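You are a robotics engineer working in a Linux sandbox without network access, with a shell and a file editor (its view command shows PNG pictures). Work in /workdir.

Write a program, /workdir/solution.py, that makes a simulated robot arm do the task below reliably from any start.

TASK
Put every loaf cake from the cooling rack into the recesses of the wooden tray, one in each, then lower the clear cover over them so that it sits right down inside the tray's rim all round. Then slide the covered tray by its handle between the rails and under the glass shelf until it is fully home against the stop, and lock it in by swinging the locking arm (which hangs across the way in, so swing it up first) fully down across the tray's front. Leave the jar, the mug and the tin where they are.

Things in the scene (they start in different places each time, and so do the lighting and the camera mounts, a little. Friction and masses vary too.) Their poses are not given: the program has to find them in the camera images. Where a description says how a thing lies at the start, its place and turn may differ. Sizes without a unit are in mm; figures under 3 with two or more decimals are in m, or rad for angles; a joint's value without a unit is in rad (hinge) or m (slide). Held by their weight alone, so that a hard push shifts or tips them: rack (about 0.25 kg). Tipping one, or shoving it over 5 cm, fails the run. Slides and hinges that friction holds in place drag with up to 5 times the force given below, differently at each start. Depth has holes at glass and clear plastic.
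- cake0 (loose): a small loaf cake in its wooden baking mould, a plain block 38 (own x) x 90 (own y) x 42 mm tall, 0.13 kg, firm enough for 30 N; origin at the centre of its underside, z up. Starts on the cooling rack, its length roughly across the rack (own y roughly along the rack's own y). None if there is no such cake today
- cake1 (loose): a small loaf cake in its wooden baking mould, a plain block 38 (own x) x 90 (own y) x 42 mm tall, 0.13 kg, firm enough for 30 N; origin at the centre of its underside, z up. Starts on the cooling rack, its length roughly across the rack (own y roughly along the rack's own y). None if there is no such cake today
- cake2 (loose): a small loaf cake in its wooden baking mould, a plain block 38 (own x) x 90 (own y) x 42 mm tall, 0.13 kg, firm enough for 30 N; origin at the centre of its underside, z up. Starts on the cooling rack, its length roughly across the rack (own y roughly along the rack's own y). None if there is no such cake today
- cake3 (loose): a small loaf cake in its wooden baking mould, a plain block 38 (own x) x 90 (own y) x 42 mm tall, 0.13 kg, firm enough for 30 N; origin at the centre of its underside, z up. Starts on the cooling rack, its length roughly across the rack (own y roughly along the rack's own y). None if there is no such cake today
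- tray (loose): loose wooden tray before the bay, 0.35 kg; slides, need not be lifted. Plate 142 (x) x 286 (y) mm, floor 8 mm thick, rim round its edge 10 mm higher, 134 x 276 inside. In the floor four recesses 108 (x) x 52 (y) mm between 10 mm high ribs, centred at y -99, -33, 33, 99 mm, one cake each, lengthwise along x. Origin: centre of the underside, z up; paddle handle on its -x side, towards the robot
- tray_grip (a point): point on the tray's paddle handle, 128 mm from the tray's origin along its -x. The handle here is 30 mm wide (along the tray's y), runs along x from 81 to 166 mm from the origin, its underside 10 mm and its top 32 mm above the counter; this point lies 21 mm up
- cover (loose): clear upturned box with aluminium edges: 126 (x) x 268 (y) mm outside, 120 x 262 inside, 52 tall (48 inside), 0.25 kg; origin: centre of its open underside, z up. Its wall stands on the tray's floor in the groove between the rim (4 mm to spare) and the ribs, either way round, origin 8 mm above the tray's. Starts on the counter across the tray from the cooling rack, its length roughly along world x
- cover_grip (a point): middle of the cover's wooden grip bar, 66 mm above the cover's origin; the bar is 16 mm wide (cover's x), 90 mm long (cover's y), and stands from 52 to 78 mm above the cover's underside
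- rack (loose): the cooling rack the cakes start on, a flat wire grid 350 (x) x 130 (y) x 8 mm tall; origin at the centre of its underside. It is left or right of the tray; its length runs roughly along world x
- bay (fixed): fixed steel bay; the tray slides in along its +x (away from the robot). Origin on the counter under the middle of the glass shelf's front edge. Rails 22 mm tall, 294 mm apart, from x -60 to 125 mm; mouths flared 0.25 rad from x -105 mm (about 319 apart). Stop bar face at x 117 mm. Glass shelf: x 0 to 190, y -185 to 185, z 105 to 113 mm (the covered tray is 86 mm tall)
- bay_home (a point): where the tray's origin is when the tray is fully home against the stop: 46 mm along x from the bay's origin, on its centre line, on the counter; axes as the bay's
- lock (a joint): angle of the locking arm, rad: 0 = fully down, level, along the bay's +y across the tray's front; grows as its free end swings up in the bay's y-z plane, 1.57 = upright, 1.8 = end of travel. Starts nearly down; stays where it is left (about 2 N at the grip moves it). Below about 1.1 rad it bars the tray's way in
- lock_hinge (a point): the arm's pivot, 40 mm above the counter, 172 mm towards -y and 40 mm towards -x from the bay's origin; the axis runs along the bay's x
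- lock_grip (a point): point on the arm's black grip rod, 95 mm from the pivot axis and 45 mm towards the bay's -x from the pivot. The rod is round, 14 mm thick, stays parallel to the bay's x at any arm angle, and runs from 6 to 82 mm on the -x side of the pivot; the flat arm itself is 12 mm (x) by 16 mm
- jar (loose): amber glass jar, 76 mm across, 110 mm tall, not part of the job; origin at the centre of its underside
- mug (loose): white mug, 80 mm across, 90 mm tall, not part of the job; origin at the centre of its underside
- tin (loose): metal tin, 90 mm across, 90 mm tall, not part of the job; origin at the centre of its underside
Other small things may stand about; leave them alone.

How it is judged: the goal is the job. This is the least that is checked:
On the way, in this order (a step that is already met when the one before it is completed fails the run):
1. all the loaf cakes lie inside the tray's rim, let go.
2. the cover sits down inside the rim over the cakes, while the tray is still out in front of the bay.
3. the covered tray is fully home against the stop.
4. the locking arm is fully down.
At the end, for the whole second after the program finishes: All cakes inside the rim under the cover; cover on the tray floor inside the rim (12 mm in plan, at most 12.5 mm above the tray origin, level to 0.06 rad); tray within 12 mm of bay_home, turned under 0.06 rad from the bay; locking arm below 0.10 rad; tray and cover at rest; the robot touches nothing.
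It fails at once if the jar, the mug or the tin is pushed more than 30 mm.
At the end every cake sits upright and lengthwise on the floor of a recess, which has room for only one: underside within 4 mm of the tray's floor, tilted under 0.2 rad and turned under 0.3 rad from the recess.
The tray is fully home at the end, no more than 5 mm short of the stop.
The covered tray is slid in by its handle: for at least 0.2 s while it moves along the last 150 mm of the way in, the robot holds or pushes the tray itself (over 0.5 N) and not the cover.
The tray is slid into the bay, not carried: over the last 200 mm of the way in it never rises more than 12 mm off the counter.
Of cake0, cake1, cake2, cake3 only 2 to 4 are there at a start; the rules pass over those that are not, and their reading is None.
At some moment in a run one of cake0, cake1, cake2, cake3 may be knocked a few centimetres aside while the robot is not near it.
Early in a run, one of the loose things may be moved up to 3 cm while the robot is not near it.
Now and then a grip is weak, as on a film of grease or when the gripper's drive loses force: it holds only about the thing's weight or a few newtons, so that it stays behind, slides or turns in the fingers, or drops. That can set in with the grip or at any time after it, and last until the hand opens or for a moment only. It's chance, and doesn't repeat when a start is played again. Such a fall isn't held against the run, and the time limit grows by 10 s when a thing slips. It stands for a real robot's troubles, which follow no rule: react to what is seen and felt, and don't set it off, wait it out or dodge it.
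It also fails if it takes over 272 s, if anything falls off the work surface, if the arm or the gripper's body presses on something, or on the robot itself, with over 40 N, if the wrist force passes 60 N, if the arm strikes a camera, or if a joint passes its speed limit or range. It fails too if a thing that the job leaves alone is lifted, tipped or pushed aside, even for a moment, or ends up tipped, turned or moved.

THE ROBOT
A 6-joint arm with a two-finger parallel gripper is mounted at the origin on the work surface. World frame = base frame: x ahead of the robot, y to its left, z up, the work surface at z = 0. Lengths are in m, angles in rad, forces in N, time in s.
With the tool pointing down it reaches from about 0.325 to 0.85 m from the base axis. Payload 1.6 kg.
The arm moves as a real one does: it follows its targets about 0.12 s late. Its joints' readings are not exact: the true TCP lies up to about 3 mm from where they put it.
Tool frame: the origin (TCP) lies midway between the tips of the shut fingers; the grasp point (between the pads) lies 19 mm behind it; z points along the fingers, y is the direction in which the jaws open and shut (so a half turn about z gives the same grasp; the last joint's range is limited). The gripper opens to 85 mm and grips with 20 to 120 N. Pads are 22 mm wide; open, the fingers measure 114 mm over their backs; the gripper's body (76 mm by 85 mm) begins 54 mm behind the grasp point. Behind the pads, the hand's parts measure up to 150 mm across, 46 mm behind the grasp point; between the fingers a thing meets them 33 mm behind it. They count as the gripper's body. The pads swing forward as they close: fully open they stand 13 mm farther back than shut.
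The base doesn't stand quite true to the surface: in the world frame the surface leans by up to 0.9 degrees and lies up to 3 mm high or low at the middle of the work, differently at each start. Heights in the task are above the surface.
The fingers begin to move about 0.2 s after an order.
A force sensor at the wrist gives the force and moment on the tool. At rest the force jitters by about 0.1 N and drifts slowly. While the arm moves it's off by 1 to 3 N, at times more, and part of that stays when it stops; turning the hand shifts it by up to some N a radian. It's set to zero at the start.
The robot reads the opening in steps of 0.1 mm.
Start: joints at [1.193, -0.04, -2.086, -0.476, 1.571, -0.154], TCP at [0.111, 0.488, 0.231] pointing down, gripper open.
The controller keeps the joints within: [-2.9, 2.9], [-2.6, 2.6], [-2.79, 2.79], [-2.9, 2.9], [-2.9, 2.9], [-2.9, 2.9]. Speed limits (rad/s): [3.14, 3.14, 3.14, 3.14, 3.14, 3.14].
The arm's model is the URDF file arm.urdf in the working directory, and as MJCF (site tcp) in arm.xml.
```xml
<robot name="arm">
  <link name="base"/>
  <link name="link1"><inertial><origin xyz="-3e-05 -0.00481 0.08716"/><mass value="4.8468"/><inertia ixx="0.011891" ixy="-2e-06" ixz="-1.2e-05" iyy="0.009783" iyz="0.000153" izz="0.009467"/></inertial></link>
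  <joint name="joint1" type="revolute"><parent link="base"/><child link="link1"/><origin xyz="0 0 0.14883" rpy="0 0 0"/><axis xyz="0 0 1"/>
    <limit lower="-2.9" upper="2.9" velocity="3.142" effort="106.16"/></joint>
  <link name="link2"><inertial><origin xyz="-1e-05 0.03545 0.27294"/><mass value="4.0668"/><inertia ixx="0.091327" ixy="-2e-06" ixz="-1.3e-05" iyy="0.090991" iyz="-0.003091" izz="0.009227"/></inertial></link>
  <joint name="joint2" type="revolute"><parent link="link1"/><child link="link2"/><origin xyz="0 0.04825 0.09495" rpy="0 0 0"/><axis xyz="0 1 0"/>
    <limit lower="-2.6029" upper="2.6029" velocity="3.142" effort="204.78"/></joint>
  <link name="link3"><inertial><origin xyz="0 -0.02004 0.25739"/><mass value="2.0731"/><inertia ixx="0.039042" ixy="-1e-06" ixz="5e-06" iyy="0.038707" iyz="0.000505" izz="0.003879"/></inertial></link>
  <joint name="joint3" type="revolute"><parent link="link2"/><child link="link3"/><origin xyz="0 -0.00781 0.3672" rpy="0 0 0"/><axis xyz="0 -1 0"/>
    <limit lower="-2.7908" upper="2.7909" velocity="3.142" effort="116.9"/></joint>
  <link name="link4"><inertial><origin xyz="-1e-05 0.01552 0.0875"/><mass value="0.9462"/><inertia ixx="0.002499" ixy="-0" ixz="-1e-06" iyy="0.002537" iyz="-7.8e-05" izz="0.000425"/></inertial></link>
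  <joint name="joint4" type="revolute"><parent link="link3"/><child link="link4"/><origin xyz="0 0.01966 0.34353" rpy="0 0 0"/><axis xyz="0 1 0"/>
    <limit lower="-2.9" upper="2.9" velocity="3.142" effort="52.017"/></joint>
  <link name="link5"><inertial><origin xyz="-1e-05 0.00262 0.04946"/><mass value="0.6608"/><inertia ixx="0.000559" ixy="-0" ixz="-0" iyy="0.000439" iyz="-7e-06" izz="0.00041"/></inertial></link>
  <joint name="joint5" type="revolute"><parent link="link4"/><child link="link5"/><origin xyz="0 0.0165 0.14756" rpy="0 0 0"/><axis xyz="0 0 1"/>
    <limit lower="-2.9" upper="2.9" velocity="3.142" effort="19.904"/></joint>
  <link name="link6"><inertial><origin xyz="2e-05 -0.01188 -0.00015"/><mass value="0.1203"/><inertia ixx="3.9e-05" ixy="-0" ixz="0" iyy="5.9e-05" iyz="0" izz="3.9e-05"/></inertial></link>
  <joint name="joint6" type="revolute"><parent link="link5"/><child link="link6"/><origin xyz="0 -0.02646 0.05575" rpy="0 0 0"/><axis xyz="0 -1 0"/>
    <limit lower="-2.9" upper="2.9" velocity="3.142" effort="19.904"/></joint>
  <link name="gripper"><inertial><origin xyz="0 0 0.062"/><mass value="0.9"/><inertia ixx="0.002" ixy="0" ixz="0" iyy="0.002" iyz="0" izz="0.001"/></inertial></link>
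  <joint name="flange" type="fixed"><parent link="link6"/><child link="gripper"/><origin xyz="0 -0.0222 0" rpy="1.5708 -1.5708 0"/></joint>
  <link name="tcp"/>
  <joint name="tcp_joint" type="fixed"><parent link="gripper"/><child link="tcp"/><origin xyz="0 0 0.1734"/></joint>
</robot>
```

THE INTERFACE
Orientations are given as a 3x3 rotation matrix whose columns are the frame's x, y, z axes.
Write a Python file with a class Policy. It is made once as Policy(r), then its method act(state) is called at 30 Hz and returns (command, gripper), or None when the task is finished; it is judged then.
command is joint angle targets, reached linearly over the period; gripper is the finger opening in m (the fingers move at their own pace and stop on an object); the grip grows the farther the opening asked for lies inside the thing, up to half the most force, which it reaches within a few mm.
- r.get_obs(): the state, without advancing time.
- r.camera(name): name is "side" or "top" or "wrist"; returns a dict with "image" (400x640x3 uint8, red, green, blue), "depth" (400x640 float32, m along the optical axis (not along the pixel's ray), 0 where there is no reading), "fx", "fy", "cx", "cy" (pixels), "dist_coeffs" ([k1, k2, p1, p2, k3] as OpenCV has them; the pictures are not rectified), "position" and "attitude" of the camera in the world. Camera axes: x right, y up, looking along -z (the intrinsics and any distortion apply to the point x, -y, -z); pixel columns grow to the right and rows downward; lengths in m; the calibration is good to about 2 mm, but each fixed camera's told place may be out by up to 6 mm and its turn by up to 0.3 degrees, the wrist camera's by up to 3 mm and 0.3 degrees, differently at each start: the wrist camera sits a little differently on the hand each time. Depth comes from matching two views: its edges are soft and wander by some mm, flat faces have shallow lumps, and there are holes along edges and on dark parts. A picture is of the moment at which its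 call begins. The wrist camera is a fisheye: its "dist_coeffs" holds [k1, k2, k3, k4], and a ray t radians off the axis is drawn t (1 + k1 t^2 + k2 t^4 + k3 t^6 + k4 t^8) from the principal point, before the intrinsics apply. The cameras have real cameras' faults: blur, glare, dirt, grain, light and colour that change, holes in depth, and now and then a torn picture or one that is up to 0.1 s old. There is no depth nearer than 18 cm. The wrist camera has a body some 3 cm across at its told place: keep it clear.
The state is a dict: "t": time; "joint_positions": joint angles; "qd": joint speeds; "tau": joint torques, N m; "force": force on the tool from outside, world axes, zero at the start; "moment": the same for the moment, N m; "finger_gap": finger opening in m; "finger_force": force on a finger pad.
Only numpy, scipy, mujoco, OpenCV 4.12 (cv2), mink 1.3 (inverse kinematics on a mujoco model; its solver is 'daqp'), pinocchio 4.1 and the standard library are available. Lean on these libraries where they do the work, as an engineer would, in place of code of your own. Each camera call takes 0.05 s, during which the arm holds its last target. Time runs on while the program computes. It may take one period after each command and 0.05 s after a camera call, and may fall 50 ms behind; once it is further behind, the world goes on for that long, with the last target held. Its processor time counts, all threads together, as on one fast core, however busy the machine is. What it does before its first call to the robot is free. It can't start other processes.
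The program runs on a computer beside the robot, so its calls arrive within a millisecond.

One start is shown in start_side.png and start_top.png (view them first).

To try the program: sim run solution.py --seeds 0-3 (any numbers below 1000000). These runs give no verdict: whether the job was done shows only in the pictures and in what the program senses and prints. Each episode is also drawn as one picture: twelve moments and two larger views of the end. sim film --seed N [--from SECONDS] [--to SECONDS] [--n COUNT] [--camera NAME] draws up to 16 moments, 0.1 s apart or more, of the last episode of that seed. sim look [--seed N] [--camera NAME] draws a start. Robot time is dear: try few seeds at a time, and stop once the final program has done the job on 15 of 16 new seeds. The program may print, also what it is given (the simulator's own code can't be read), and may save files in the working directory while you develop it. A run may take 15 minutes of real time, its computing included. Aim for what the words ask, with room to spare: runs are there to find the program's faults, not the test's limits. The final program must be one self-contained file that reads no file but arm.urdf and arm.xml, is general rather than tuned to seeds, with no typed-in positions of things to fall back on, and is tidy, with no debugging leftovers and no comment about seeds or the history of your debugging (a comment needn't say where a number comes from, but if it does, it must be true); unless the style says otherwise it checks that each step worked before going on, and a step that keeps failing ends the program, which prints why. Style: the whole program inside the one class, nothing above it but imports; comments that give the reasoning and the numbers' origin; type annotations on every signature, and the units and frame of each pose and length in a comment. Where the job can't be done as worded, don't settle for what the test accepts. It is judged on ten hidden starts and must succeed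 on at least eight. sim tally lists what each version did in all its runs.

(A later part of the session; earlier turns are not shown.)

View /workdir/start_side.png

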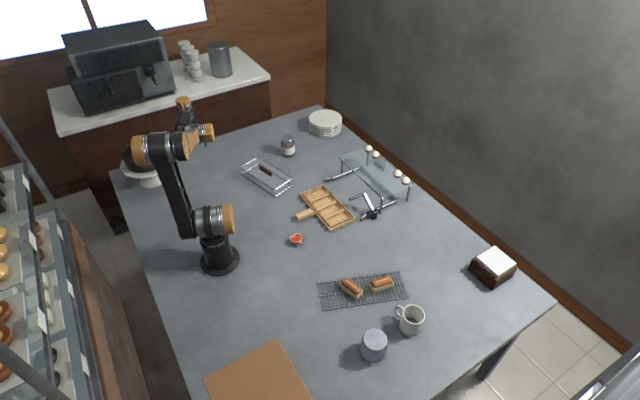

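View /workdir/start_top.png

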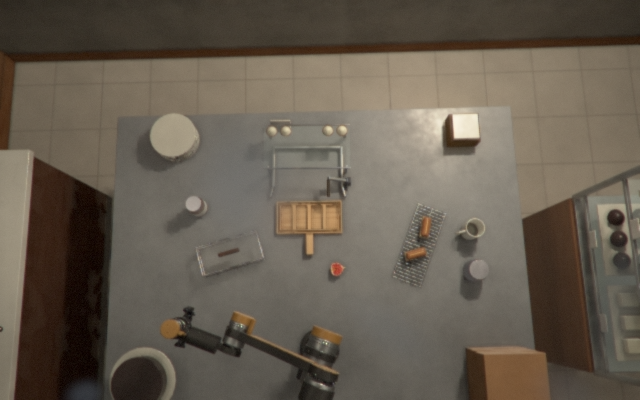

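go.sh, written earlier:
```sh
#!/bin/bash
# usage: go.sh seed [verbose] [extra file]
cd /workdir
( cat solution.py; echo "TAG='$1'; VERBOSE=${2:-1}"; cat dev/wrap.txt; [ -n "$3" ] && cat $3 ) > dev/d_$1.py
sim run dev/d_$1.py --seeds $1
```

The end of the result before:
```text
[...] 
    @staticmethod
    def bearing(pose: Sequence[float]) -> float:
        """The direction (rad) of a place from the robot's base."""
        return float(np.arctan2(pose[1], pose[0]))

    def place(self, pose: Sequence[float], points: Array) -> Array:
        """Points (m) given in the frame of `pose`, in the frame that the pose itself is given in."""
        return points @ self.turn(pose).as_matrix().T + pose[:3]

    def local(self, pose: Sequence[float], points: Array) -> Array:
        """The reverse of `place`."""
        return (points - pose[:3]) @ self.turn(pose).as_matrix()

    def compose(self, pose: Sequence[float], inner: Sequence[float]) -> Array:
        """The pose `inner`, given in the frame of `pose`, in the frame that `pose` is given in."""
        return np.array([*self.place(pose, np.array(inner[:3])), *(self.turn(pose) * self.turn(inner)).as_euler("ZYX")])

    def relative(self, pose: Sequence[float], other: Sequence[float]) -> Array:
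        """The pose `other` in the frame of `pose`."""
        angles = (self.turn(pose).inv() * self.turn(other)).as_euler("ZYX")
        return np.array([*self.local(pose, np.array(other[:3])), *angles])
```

```bash
cd /workdir && rm -f data/mug.txt; for p in "0 40" "78 80.6" "81.0 81.4" "81.8 82.1" "82.4 82.7" "83.0 86"; do set -- $p; sim film --seed 2001 --from $1 --to $2 --n 2 --camera side | awk '{print $2}' >> data/mug.txt; sim film --seed 2001 --from $1 --to $2 --n 2 --camera top | awk '{print $2}' >> data/mug.txt; done; python -c "
import cv2,numpy as np
fs=open('data/mug.txt').read().split()
S=[];T=[]
for s,t in zip(fs[::2],fs[1::2]):
    s=cv2.imread(s);t=cv2.imread(t)
    for o in (0,600):
        a=cv2.resize(s[250:330,o+330:o+410],None,fx=3,fy=3,interpolation=cv2.INTER_CUBIC); a[:18,:90]=s[:18,o:o+90]; S.append(a)
        a=cv2.resize(t[195:275,o+365:o+445],None,fx=3,fy=3,interpolation=cv2.INTER_CUBIC); a[:18,:90]=t[:18,o:o+90]; T.append(a)
cv2.imwrite('m.png',np.vstack([np.hstack(S[:6]),np.hstack(T[:6]),np.hstack(S[6:]),np.hstack(T[6:])]))
"; cat dev/wrap.txt dev/go.sh dev/off.py
```

View /workdir/m.png

```text


import pickle as _pk, os as _os, time as _tm
_Base = Policy
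class _Rec:
    def __init__(s, r, owner): s.r = r; s.o = owner
    def get_obs(s): return s.r.get_obs()
    def camera(s, n):
        c = s.r.camera(n); o = s.o
        o._shots.append(dict(c=dict(c), t=o.state['t'], hand=o.hand.copy(), counter=o.counter.copy(), mount=o.mount_error.copy(), tray=o.tray, bay=o.bay, cover=o.cover, lock=o.lock))
        return c
class Policy(_Base):
    def __init__(s, r):
        np.set_printoptions(precision=4, suppress=True, linewidth=170)
        s._shots = []; s._log = []; s._ev = []
        super().__init__(_Rec(r, s))
    def dbg(s, *a):
        if VERBOSE: print(f"{s.state['t']:6.1f}     .", *a)
    def act(s, st):
        try: out = super().act(st)
        except Exception:
            import traceback; print(traceback.format_exc()); out = None
        s._log.append(np.r_[st['t'], st['force'], st['finger_gap'], st['finger_force'], s.opening, s.hand, s.felt_pose(), st['moment']])
        if out is None or (len(s._log) % 900 == 0 and False):
            for k in range(0, len(s._shots), 30): _pk.dump(s._shots[k:k + 30], open(f'/workdir/data/shots_{TAG}_{k // 30}.pkl', 'wb'))
            _pk.dump(dict(n=(len(s._shots) + 29) // 30, log=np.array(s._log)), open(f'/workdir/data/run_{TAG}.pkl', 'wb'))
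        return out
    def find_tray(s, *a, **k):
        r = super().find_tray(*a, **k); s.dbg('tray', r); return r
    def find_cover(s, *a, **k):
        r = super().find_cover(*a, **k); s.dbg('cover', r); return r
    def measure_bay(s, v):
        super().measure_bay(v); s.dbg('bay', s.bay, round(s.lock, 3))
    def find_cakes(s, *a, **k):
        r = super().find_cakes(*a, **k)
        for c in r: s.dbg('  cake', c.pose, c.crust, s.recess_of(c), s.relative(s.tray, c.pose)[:4] if s.recess_of(c) is not None else '')
        return r
    def close_on(s, *a, **k):
        r = yield from super().close_on(*a, **k); s.dbg('grip', s.state['finger_gap'], round(s.state['finger_force'], 1), round(s.opening, 4)); return r
    def set_down(s, pose, *a, **k):
        r = yield from super().set_down(pose, *a, **k); s.dbg('down', (s.felt_pose() - pose)[:3] * 1000, s.force().round(1)); return r
    def calibrate(s):
        yield from super().calibrate(); s.dbg('calib', s.mount_error, s.counter)
    def crusts_show(s, view):
        r = super().crusts_show(view); s.dbg('crusts', r); return r
    def fit_lie(s, pts, c):
        r = super().fit_lie(pts, c); s._errs = getattr(s, '_errs', []) + [round(r[1] * 1e3, 2)]; return r
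    def fit_cake(s, *a):
        s._errs = []; r = super().fit_cake(*a)
        if r is None or r.crust[2] <= 0 or min(s._errs[1:]) < 1.25 * s._errs[0]: s.dbg('   lie', None if r is None else r.crust, s._errs, a[1][:3])
        return r
    def job(s):
        a = s.r.r.camera('top')['image']
        yield from super().job()
        cv2.imwrite(f'/workdir/data/ba_{TAG}.png', np.hstack([a, s.r.r.camera('top')['image']])[..., ::-1])
#!/bin/bash
# usage: go.sh seed [verbose] [extra file]
cd /workdir
( cat solution.py; echo "TAG='$1'; VERBOSE=${2:-1}"; cat dev/wrap.txt; [ -n "$3" ] && cat $3 ) > dev/d_$1.py
sim run dev/d_$1.py --seeds $1
import sys,time,pickle; sys.path.insert(0,'.'); sys.path.insert(0,'dev')
import numpy as np
from solution import Policy
np.set_printoptions(precision=4,suppress=True,linewidth=170)
class R:
    def get_obs(s): return dict(t=0,joint_positions=np.array([1.193,-0.04,-2.086,-0.476,1.571,-0.154]),force=np.zeros(3),finger_gap=.085)
def T(n,f,*a,**k):
    t=time.process_time(); r=f(*a,**k); print(f'{n} [{time.process_time()-t:.2f}s]', r if not isinstance(r,(Policy.View,list)) else ''); 
    if isinstance(r,list):
        for c in r: print('   ',c.pose,c.crust)
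    return r
if __name__=='__main__':
  for f in (0,1):
    D=pickle.load(open(f'data/s{f}.pkl','rb')); p=Policy(R())
    V={i:p.read(D[i]['c']) for i in range(1,11)}; T('read',p.read,D[1]['c'])
    v=T('merge',p.merge,[V[1],V[4],V[9]])
    p.tray=T('tray',p.find_tray,v,None); p.bay=T('bay',p.search_bay,v); p.cover=T('cover',p.find_cover,v,None); p.lock=T('lock',p.search_lock,v)
    T('cakes',p.find_cakes,v,None)
    for i in (3,5,7,8): T(f'tray{i}',p.find_tray,V[i],p.tray)
    b=p.bay.copy()
    for i in (4,6):
      for n in ('c','c2'): p.bay=b.copy(); T('bay',p.measure_bay,p.read(D[i][n])); print(p.bay,p.lock)
    for i in (1,2,9,10): T(f'cover{i}',p.find_cover,V[i],p.cover);T(f'cakes{i}',p.find_cakes,V[i],0.2)
def load(tag):
    D=pickle.load(open(f'data/run_{tag}.pkl','rb'))
    if 'shots' not in D: D['shots']=sum([pickle.load(open(f'data/shots_{tag}_{k}.pkl','rb')) for k in range(D['n'])],[])
    return D
def restore(s,p=None):
    p=p or Policy(R()); p.hand=s['hand']; p.counter=s['counter']; p.mount_error=s['mount']; p.tray=s['tray']; p.bay=s['bay']; p.cover=s['cover']; p.lock=s['lock']; p.crust_redness=s.get('red',0)
    return p,p.read(s['c'])
```

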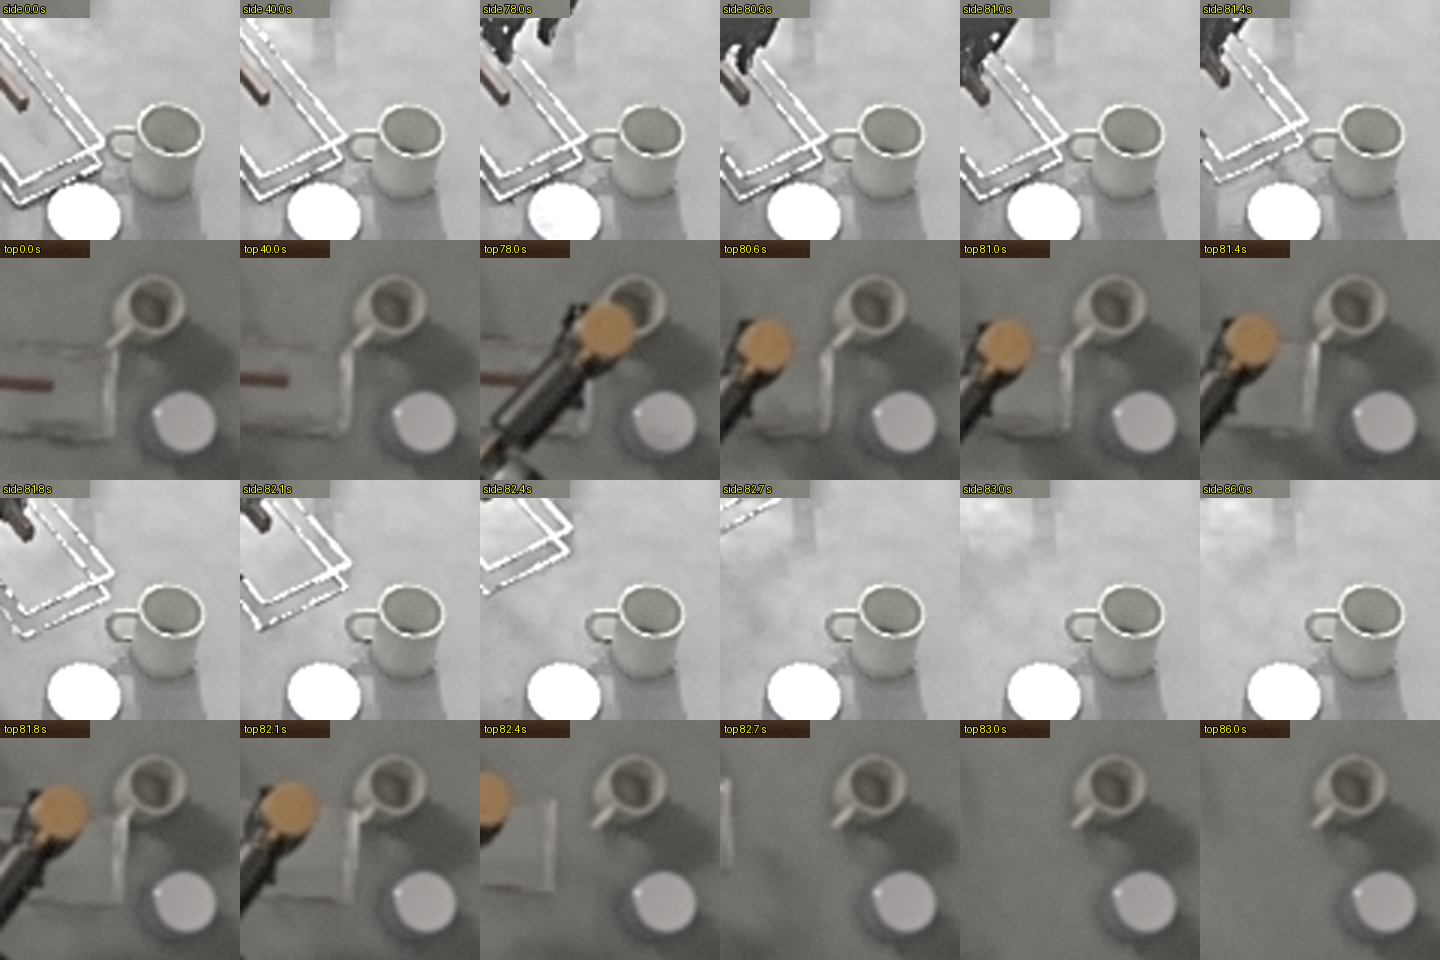

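```bash
cd /workdir && rm -f data/mug2.txt; for p in "0 2" "4 6" "8 10" "12 14" "16 18" "20 22" "24 27" "30 120"; do set -- $p; sim film --seed 2001 --from $1 --to $2 --n 2 --camera side | awk -v a=$1 -v b=$2 '{print $2,a,b}' >> data/mug2.txt; done; python -c "
import cv2,numpy as np
fs=open('data/mug.txt').read().split()[::2]
ts=[(0,40),(78,80.6),(81,81.4),(81.8,82.1),(82.4,82.7),(83,86)]
L=[(f,a,b) for f,(a,b) in zip(fs,ts)]+[(l.split()[0],float(l.split()[1]),float(l.split()[2])) for l in open('data/mug2.txt')]
F={}
for f,a,b in L:
    im=cv2.imread(f); F[a]=im[:,:600]; F[b]=im[:,600:]
g=lambda im:cv2.GaussianBlur(cv2.cvtColor(im,cv2.COLOR_BGR2GRAY).astype(np.float32),(0,0),0.8)
def sh(a,b,box):
    y0,y1,x0,x1=box; a=g(a)[y0:y1,x0:x1]; b=g(b)[y0:y1,x0:x1]
    try: _,w=cv2.findTransformECC(a,b,np.eye(2,3,dtype=np.float32),cv2.MOTION_TRANSLATION,(3,100,1e-6),None,1); return w[:,2].round(2)
    except Exception: return None
for t in sorted(F): print(t,'mug',sh(F[0],F[t],(281,312,374,402)),'handle',sh(F[0],F[t],(291,306,366,377)),'bar',sh(F[0],F[t],(263,290,320,344)),'tin',sh(F[0],F[t],(318,350,340,375)))
"
```

```text
0 mug [0. 0.] handle [0. 0.] bar [0. 0.] tin [-0. -0.]
2.0 mug [-0.01  0.  ] handle [-0.02 -0.  ] bar [-0.01 -0.01] tin [0.   0.01]
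4.0 mug [ 0.01 -0.01] handle [-0.1   0.19] bar [ 0.01 -2.83] tin [-0.   -0.01]
6.0 mug [0.18 0.38] handle None bar [ 0.47 -1.83] tin [-0.02 -0.01]
8.0 mug [0.26 0.46] handle None bar [ 0.45 -1.79] tin [ 0.02 -0.02]
10.0 mug [0.2  0.41] handle None bar [ 0.46 -1.78] tin [ 0.02 -0.02]
12.0 mug [0.18 0.45] handle None bar [ 0.42 -1.8 ] tin [ 0.02 -0.02]
14.0 mug [0.16 0.47] handle None bar [ 0.44 -1.82] tin [ 0.01 -0.02]
16.0 mug [0.23 0.45] handle None bar [ 0.35 -2.07] tin [0.01 0.02]
18.0 mug [0.29 0.53] handle None bar [ 0.65 -2.  ] tin [-0.02  0.05]
20.0 mug [0.2 0.5] handle None bar [ 0.69 -1.64] tin [ 0.05 -0.02]
22.0 mug [0.35 0.48] handle [0.56 0.95] bar [ 0.67 -2.14] tin [0.03 0.02]
24.0 mug [0.27 0.42] handle None bar [ 0.56 -1.7 ] tin [-0.01 -0.01]
27.0 mug [0.14 0.45] handle None bar [ 0.54 -1.67] tin [ 0.   -0.03]
30.0 mug [0.31 0.5 ] handle None bar [ 0.55 -1.65] tin [ 0.   -0.02]
40 mug [0.23 0.45] handle None bar [ 0.38 -1.61] tin [ 0.03 -0.01]
78 mug [0.3  0.46] handle None bar None tin [ 0.14 -0.08]
80.6 mug [0.31 0.52] handle None bar None tin [-0.01  0.03]
81 mug [0.2  0.46] handle None bar None tin [-0.02  0.02]
81.4 mug [0.33 0.48] handle None bar None tin [-0.05  0.03]
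81.8 mug [0.15 0.47] handle [0.58 0.92] bar None tin [-0.03  0.02]
82.1 mug [0.17 0.47] handle None bar None tin [-0.02  0.01]
82.4 mug [0.31 0.53] handle None bar [-5.91  5.04] tin [-0.    0.02]
82.7 mug [0.22 0.48] handle None bar [-3.68 -0.14] tin [ 0.05 -0.01]
83 mug [0.33 0.49] handle None bar None tin [ 0.04 -0.02]
86 mug [0.16 0.45] handle None bar None tin [ 0.03 -0.02]
120.0 mug [0.34 0.5 ] handle None bar None tin [ 0.01 -0.02]
```

```bash
cd /workdir && rm -f data/mug3.txt; for p in "3.4 3.8" "4.1 4.4" "4.7 5.2"; do set -- $p; sim film --seed 2001 --from $1 --to $2 --n 2 --camera side | awk '{print $2}' >> data/mug3.txt; done; python -c "
import cv2,numpy as np
S=[]
for f in open('data/mug3.txt').read().split():
    s=cv2.imread(f)
    for o in (0,600):
        a=cv2.resize(s[100:360,o+170:o+430],None,fx=1.7,fy=1.7,interpolation=cv2.INTER_CUBIC); a[:18,:90]=s[:18,o:o+90]; S.append(a)
cv2.imwrite('m.png',np.vstack([np.hstack(S[:3]),np.hstack(S[3:])]))
"
```

View /workdir/m.png

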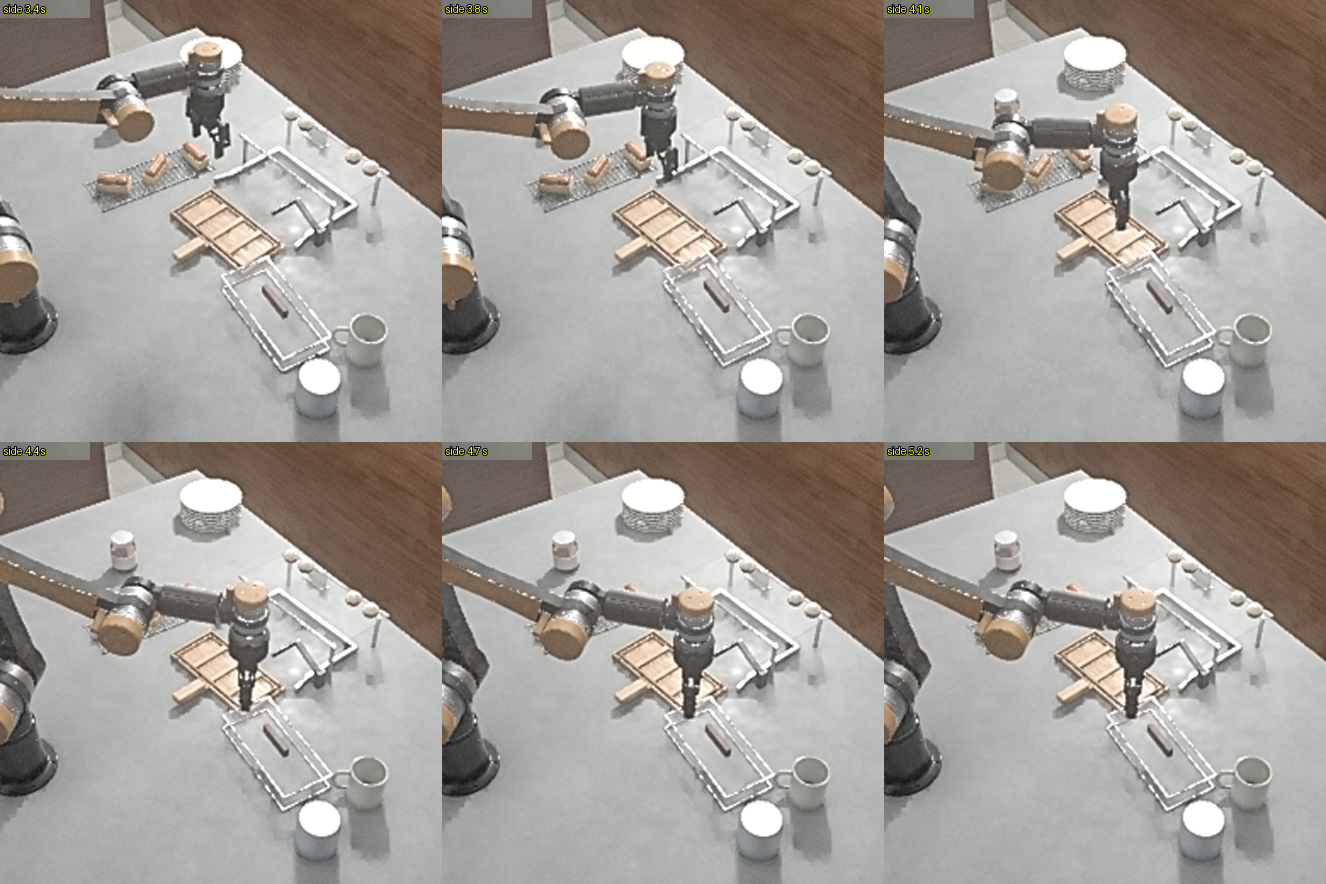

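```bash
cd /workdir && cat > dev/shift.py <<'E'
import cv2,numpy as np
fs=open('data/films.txt').read().split()
g=lambda im:cv2.GaussianBlur(cv2.cvtColor(im,cv2.COLOR_BGR2GRAY).astype(np.float32),(0,0),0.9)
out=[]
for f in fs:
    im=cv2.imread(f); A,B=im[:,:600],im[:,600:]; a,b=g(A),g(B)
    pts=cv2.goodFeaturesToTrack(a,900,0.004,5,blockSize=7)[:,0]
    vis=cv2.resize(B,None,fx=1,fy=1).copy(); hits=[]
    for x,y in pts.astype(int):
        if not(100<x<500 and 110<y<400): continue
        p=a[y-7:y+8,x-7:x+8]; q=b[y-15:y+16,x-15:x+16]
        r=cv2.matchTemplate(q,p,cv2.TM_CCOEFF_NORMED); _,m,_,l=cv2.minMaxLoc(r)
        if m<0.85 or p.std()<6: continue
        w=np.array([[1,0,l[0]],[0,1,l[1]]],np.float32)
        try: c,w=cv2.findTransformECC(p,q,w,cv2.MOTION_TRANSLATION,(3,50,1e-5),None,1)
        except Exception: continue
        if c<0.95: continue
        d=w[:,2]-8; n=np.hypot(*d)
        cv2.circle(vis,(int(x),int(y)),2,(0,0,255) if n>0.7 else (0,255,255) if n>0.35 else (0,200,0),-1)
        if n>0.7: hits.append((int(x),int(y),round(float(n),1)))
    print(f[-8:-4],len(hits),hits[:8])
    v=vis[110:400,100:500].copy(); cv2.putText(v,f[-8:-4],(5,18),0,0.6,(0,255,255),2); out.append(v)
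cv2.imwrite('m.png',np.vstack([np.hstack(out[i:i+4]) for i in range(0,16,4)]))
E
python dev/shift.py
```

View /workdir/m.png

```text
2001 3 [(409, 223, 0.9), (414, 268, 0.8), (441, 240, 0.7)]
2002 0 []
2003 0 []
2004 5 [(314, 135, 0.9), (323, 180, 0.8), (244, 205, 0.8), (328, 116, 3.8), (298, 117, 0.9)]
2005 7 [(152, 379, 2.4), (116, 366, 1.0), (128, 367, 1.2), (106, 378, 0.7), (157, 379, 1.4), (152, 394, 1.6), (138, 362, 0.7)]
2006 9 [(361, 215, 7.0), (266, 182, 1.4), (364, 234, 6.0), (453, 265, 1.1), (417, 257, 1.0), (362, 221, 6.0), (333, 365, 6.9), (328, 363, 6.5)]
2007 9 [(145, 366, 2.3), (108, 351, 0.9), (134, 365, 0.9), (117, 357, 1.1), (136, 382, 1.9), (133, 395, 1.7), (134, 370, 1.6), (114, 350, 0.9)]
2008 2 [(439, 266, 0.8), (264, 192, 2.1)]
2009 4 [(142, 377, 3.2), (154, 393, 1.4), (259, 159, 0.8), (136, 374, 2.2)]
2010 6 [(148, 345, 2.5), (424, 252, 0.9), (451, 230, 6.7), (409, 248, 1.6), (346, 125, 1.2), (479, 347, 1.0)]
2011 1 [(272, 136, 0.7)]
2012 1 [(426, 267, 0.8)]
2013 5 [(272, 193, 1.7), (119, 363, 0.7), (144, 367, 0.9), (144, 373, 1.2), (140, 393, 1.0)]
2014 0 []
2015 2 [(269, 139, 0.9), (249, 117, 1.1)]
2016 1 [(349, 191, 0.8)]
```

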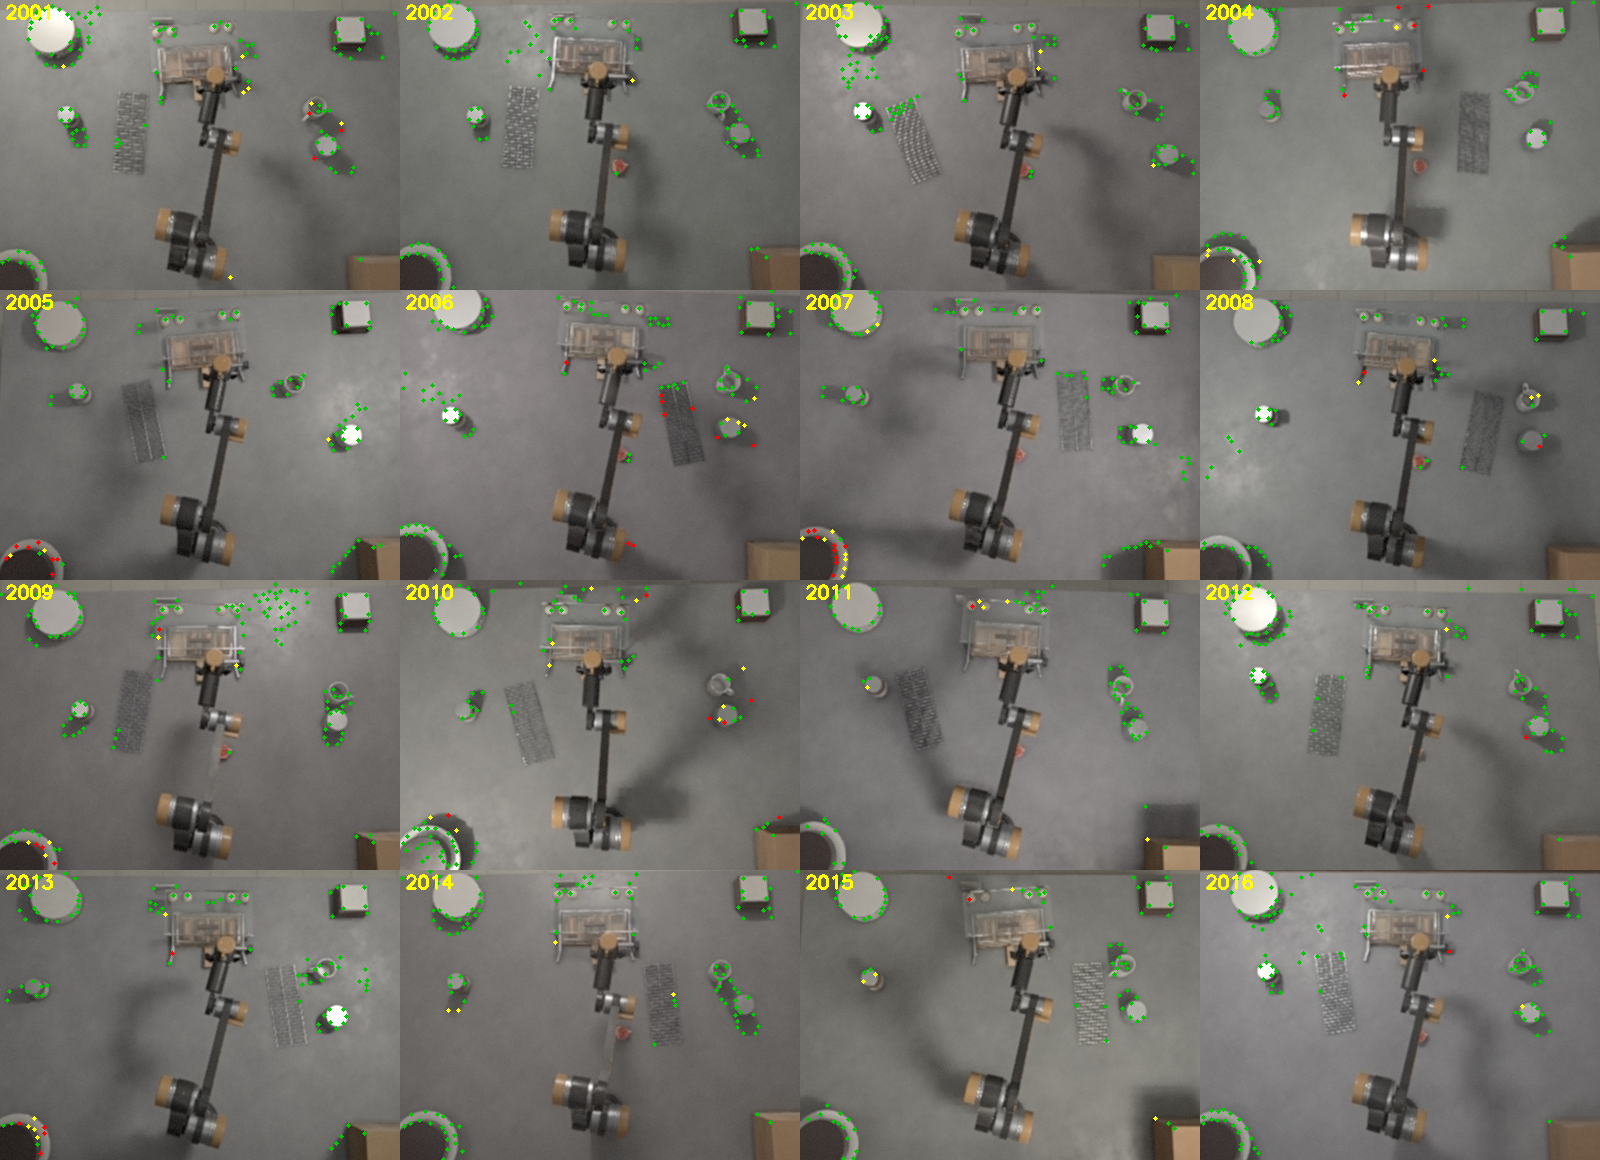

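```bash
cd /workdir && python -c "
import cv2,numpy as np
fs={f[-8:-4]:f for f in open('data/films.txt').read().split()}
R=[]
for s,x,y in (('2006',428,222),('2008',428,240),('2010',422,230),('2011',175,215),('2015',172,218),('2001',415,235)):
    im=cv2.imread(fs[s]); a=im[y-40:y+40,x-30:x+30]; b=im[y-40:y+40,600+x-30:600+x+30]
    d=np.clip(128+3*(b.astype(int)-a),0,255).astype(np.uint8)
    r=cv2.resize(np.hstack([a,b,d]),None,fx=4,fy=4,interpolation=cv2.INTER_CUBIC); cv2.putText(r,s,(5,18),0,0.6,(0,255,255),2); R.append(r)
cv2.imwrite('m.png',np.vstack([np.hstack(R[i:i+2]) for i in (0,2,4)]))
"
rm -f data/side.txt; for s in $(seq 2001 2016); do sim film --seed $s --n 2 --camera side | awk '{print $2}' >> data/side.txt; done
python -c "
import cv2,numpy as np
R=[]
for f in open('data/side.txt').read().split():
    im=cv2.imread(f); a=im[110:400,150:500]; b=im[110:400,750:1100]
    hp=lambda x:(lambda g:cv2.GaussianBlur(g,(0,0),0.7)-cv2.GaussianBlur(g,(0,0),4))(np.log(cv2.cvtColor(x,cv2.COLOR_BGR2GRAY)+20.).astype(np.float32))
    d=np.abs(hp(b)-hp(a)); r=(0.5*b).astype(np.uint8); r[...,2]=np.clip(r[...,2]+1500*np.maximum(d-0.04,0),0,255)
    cv2.putText(r,f[-8:-4],(5,18),0,0.6,(0,255,255),2); R.append(r)
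cv2.imwrite('m2.png',np.vstack([np.hstack(R[i:i+4]) for i in range(0,16,4)]))
"
```

View /workdir/m.png

View /workdir/m2.png

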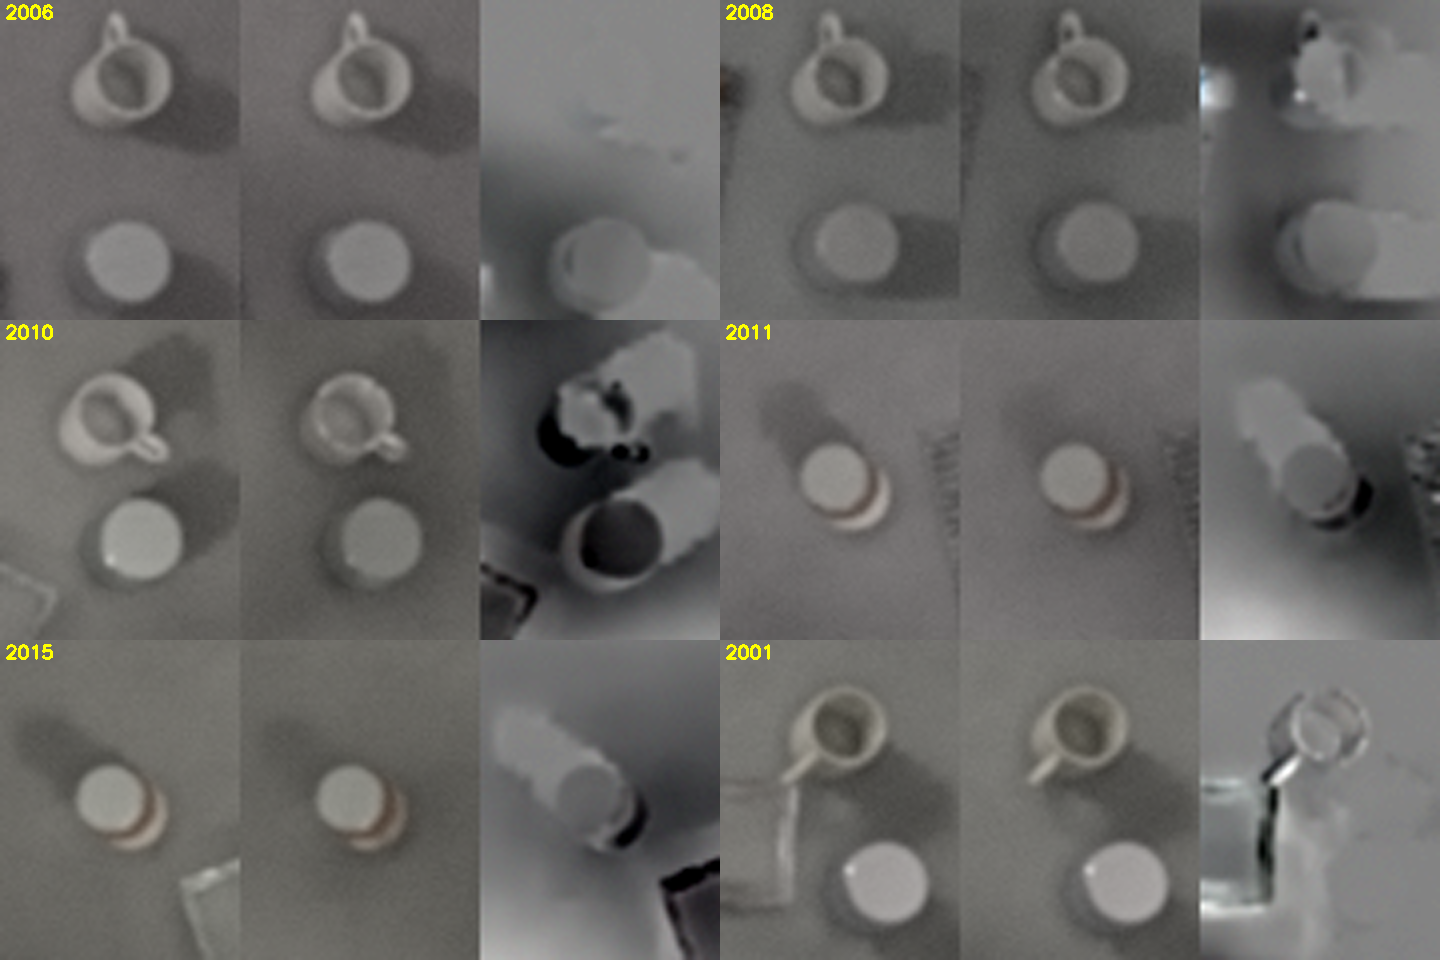

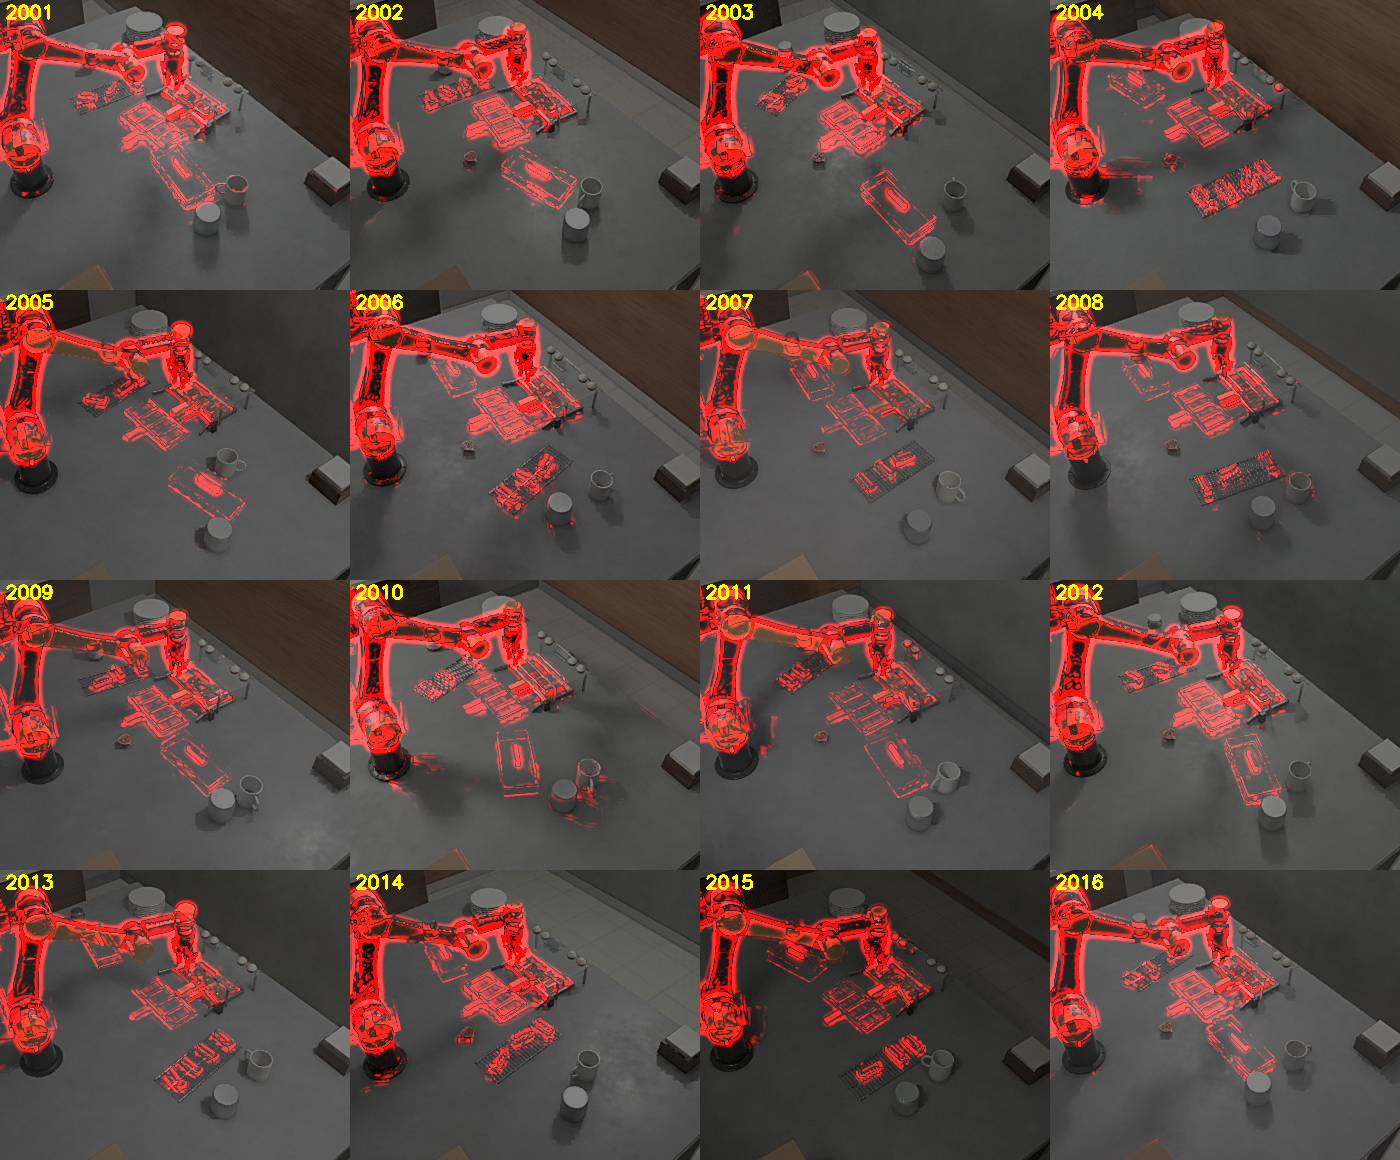

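```bash
cd /workdir && rm -f data/mug4.txt; for p in "3.9 4.0" "4.1 4.2" "4.3 4.4" "4.5 4.6" "4.7 4.8" "5.0 5.5"; do set -- $p; sim film --seed 2001 --from $1 --to $2 --n 2 --camera side | awk -v a=$1 -v b=$2 '{print $2,a,b}' >> data/mug4.txt; done; python -c "
import cv2,numpy as np
F={0:cv2.imread('pics/part_19_2001.png')[:,:600]}
for l in open('data/mug4.txt'):
    f,a,b=l.split(); im=cv2.imread(f); F[float(a)]=im[:,:600]; F[float(b)]=im[:,600:]
g=lambda im:cv2.GaussianBlur(cv2.cvtColor(im,cv2.COLOR_BGR2GRAY).astype(np.float32),(0,0),0.8)
def sh(a,b,box):
    y0,y1,x0,x1=box; a=g(a)[y0:y1,x0:x1]; b=g(b)[y0-5:y1+5,x0-5:x1+5]
    try: _,w=cv2.findTransformECC(a,b,np.array([[1,0,5],[0,1,5]],np.float32),cv2.MOTION_TRANSLATION,(3,100,1e-6),None,1); return (w[:,2]-5).round(2)
    except Exception: return None
for t in sorted(F): print(t,'rim',sh(F[0],F[t],(282,304,375,400)),'bar',sh(F[0],F[t],(266,290,322,344)))
fs={f[-8:-4]:f for f in open('data/side.txt').read().split()}
R=[]
for s,x,y in (('2004',271,271),('2014',265,275),('2003',269,269),('2016',266,269)):
    im=cv2.imread(fs[s]); a=im[y-15:y+15,x-15:x+15]; b=im[y-15:y+15,600+x-15:600+x+15]
    print(s,'fig',sh(im[:,:600],im[:,600:],(y-9,y+9,x-9,x+9)))
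    r=cv2.resize(np.hstack([a,b]),None,fx=8,fy=8,interpolation=cv2.INTER_CUBIC); cv2.putText(r,s,(5,18),0,0.6,(0,255,255),2); R.append(r)
cv2.imwrite('m.png',np.vstack([np.hstack(R[:2]),np.hstack(R[2:])]))
"; md5sum solution.py
```

View /workdir/m.png

```text
0 rim [0. 0.] bar [0. 0.]
3.9 rim [ 0.02 -0.03] bar [-0.26 -3.01]
4.0 rim [ 0.01 -0.02] bar [ 0.02 -2.86]
4.1 rim [0.12 0.17] bar [ 0.31 -2.58]
4.2 rim [0.23 0.28] bar [ 0.5  -2.43]
4.3 rim [0.19 0.39] bar [ 0.72 -2.33]
4.4 rim [0.27 0.44] bar [ 0.45 -1.81]
4.5 rim [0.3  0.44] bar [ 0.47 -1.84]
4.6 rim [0.28 0.41] bar [ 0.43 -1.83]
4.7 rim [0.26 0.46] bar [ 0.46 -1.82]
4.8 rim [0.26 0.46] bar [ 0.46 -1.82]
5.0 rim [0.26 0.46] bar [ 0.46 -1.82]
5.5 rim [0.26 0.46] bar [ 0.48 -1.82]
2004 fig [-0.34 -0.45]
2014 fig [ 0.37 -0.28]
2003 fig [-0.03 -0.05]
2016 fig [ 0.13 -0.09]
a5b22b213a663bb6cdde7b92bf69ff5a  solution.py
```

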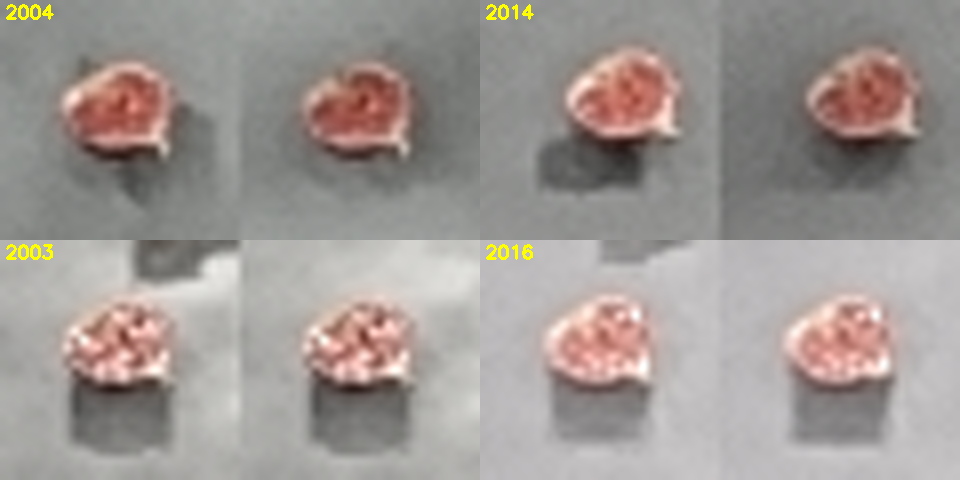

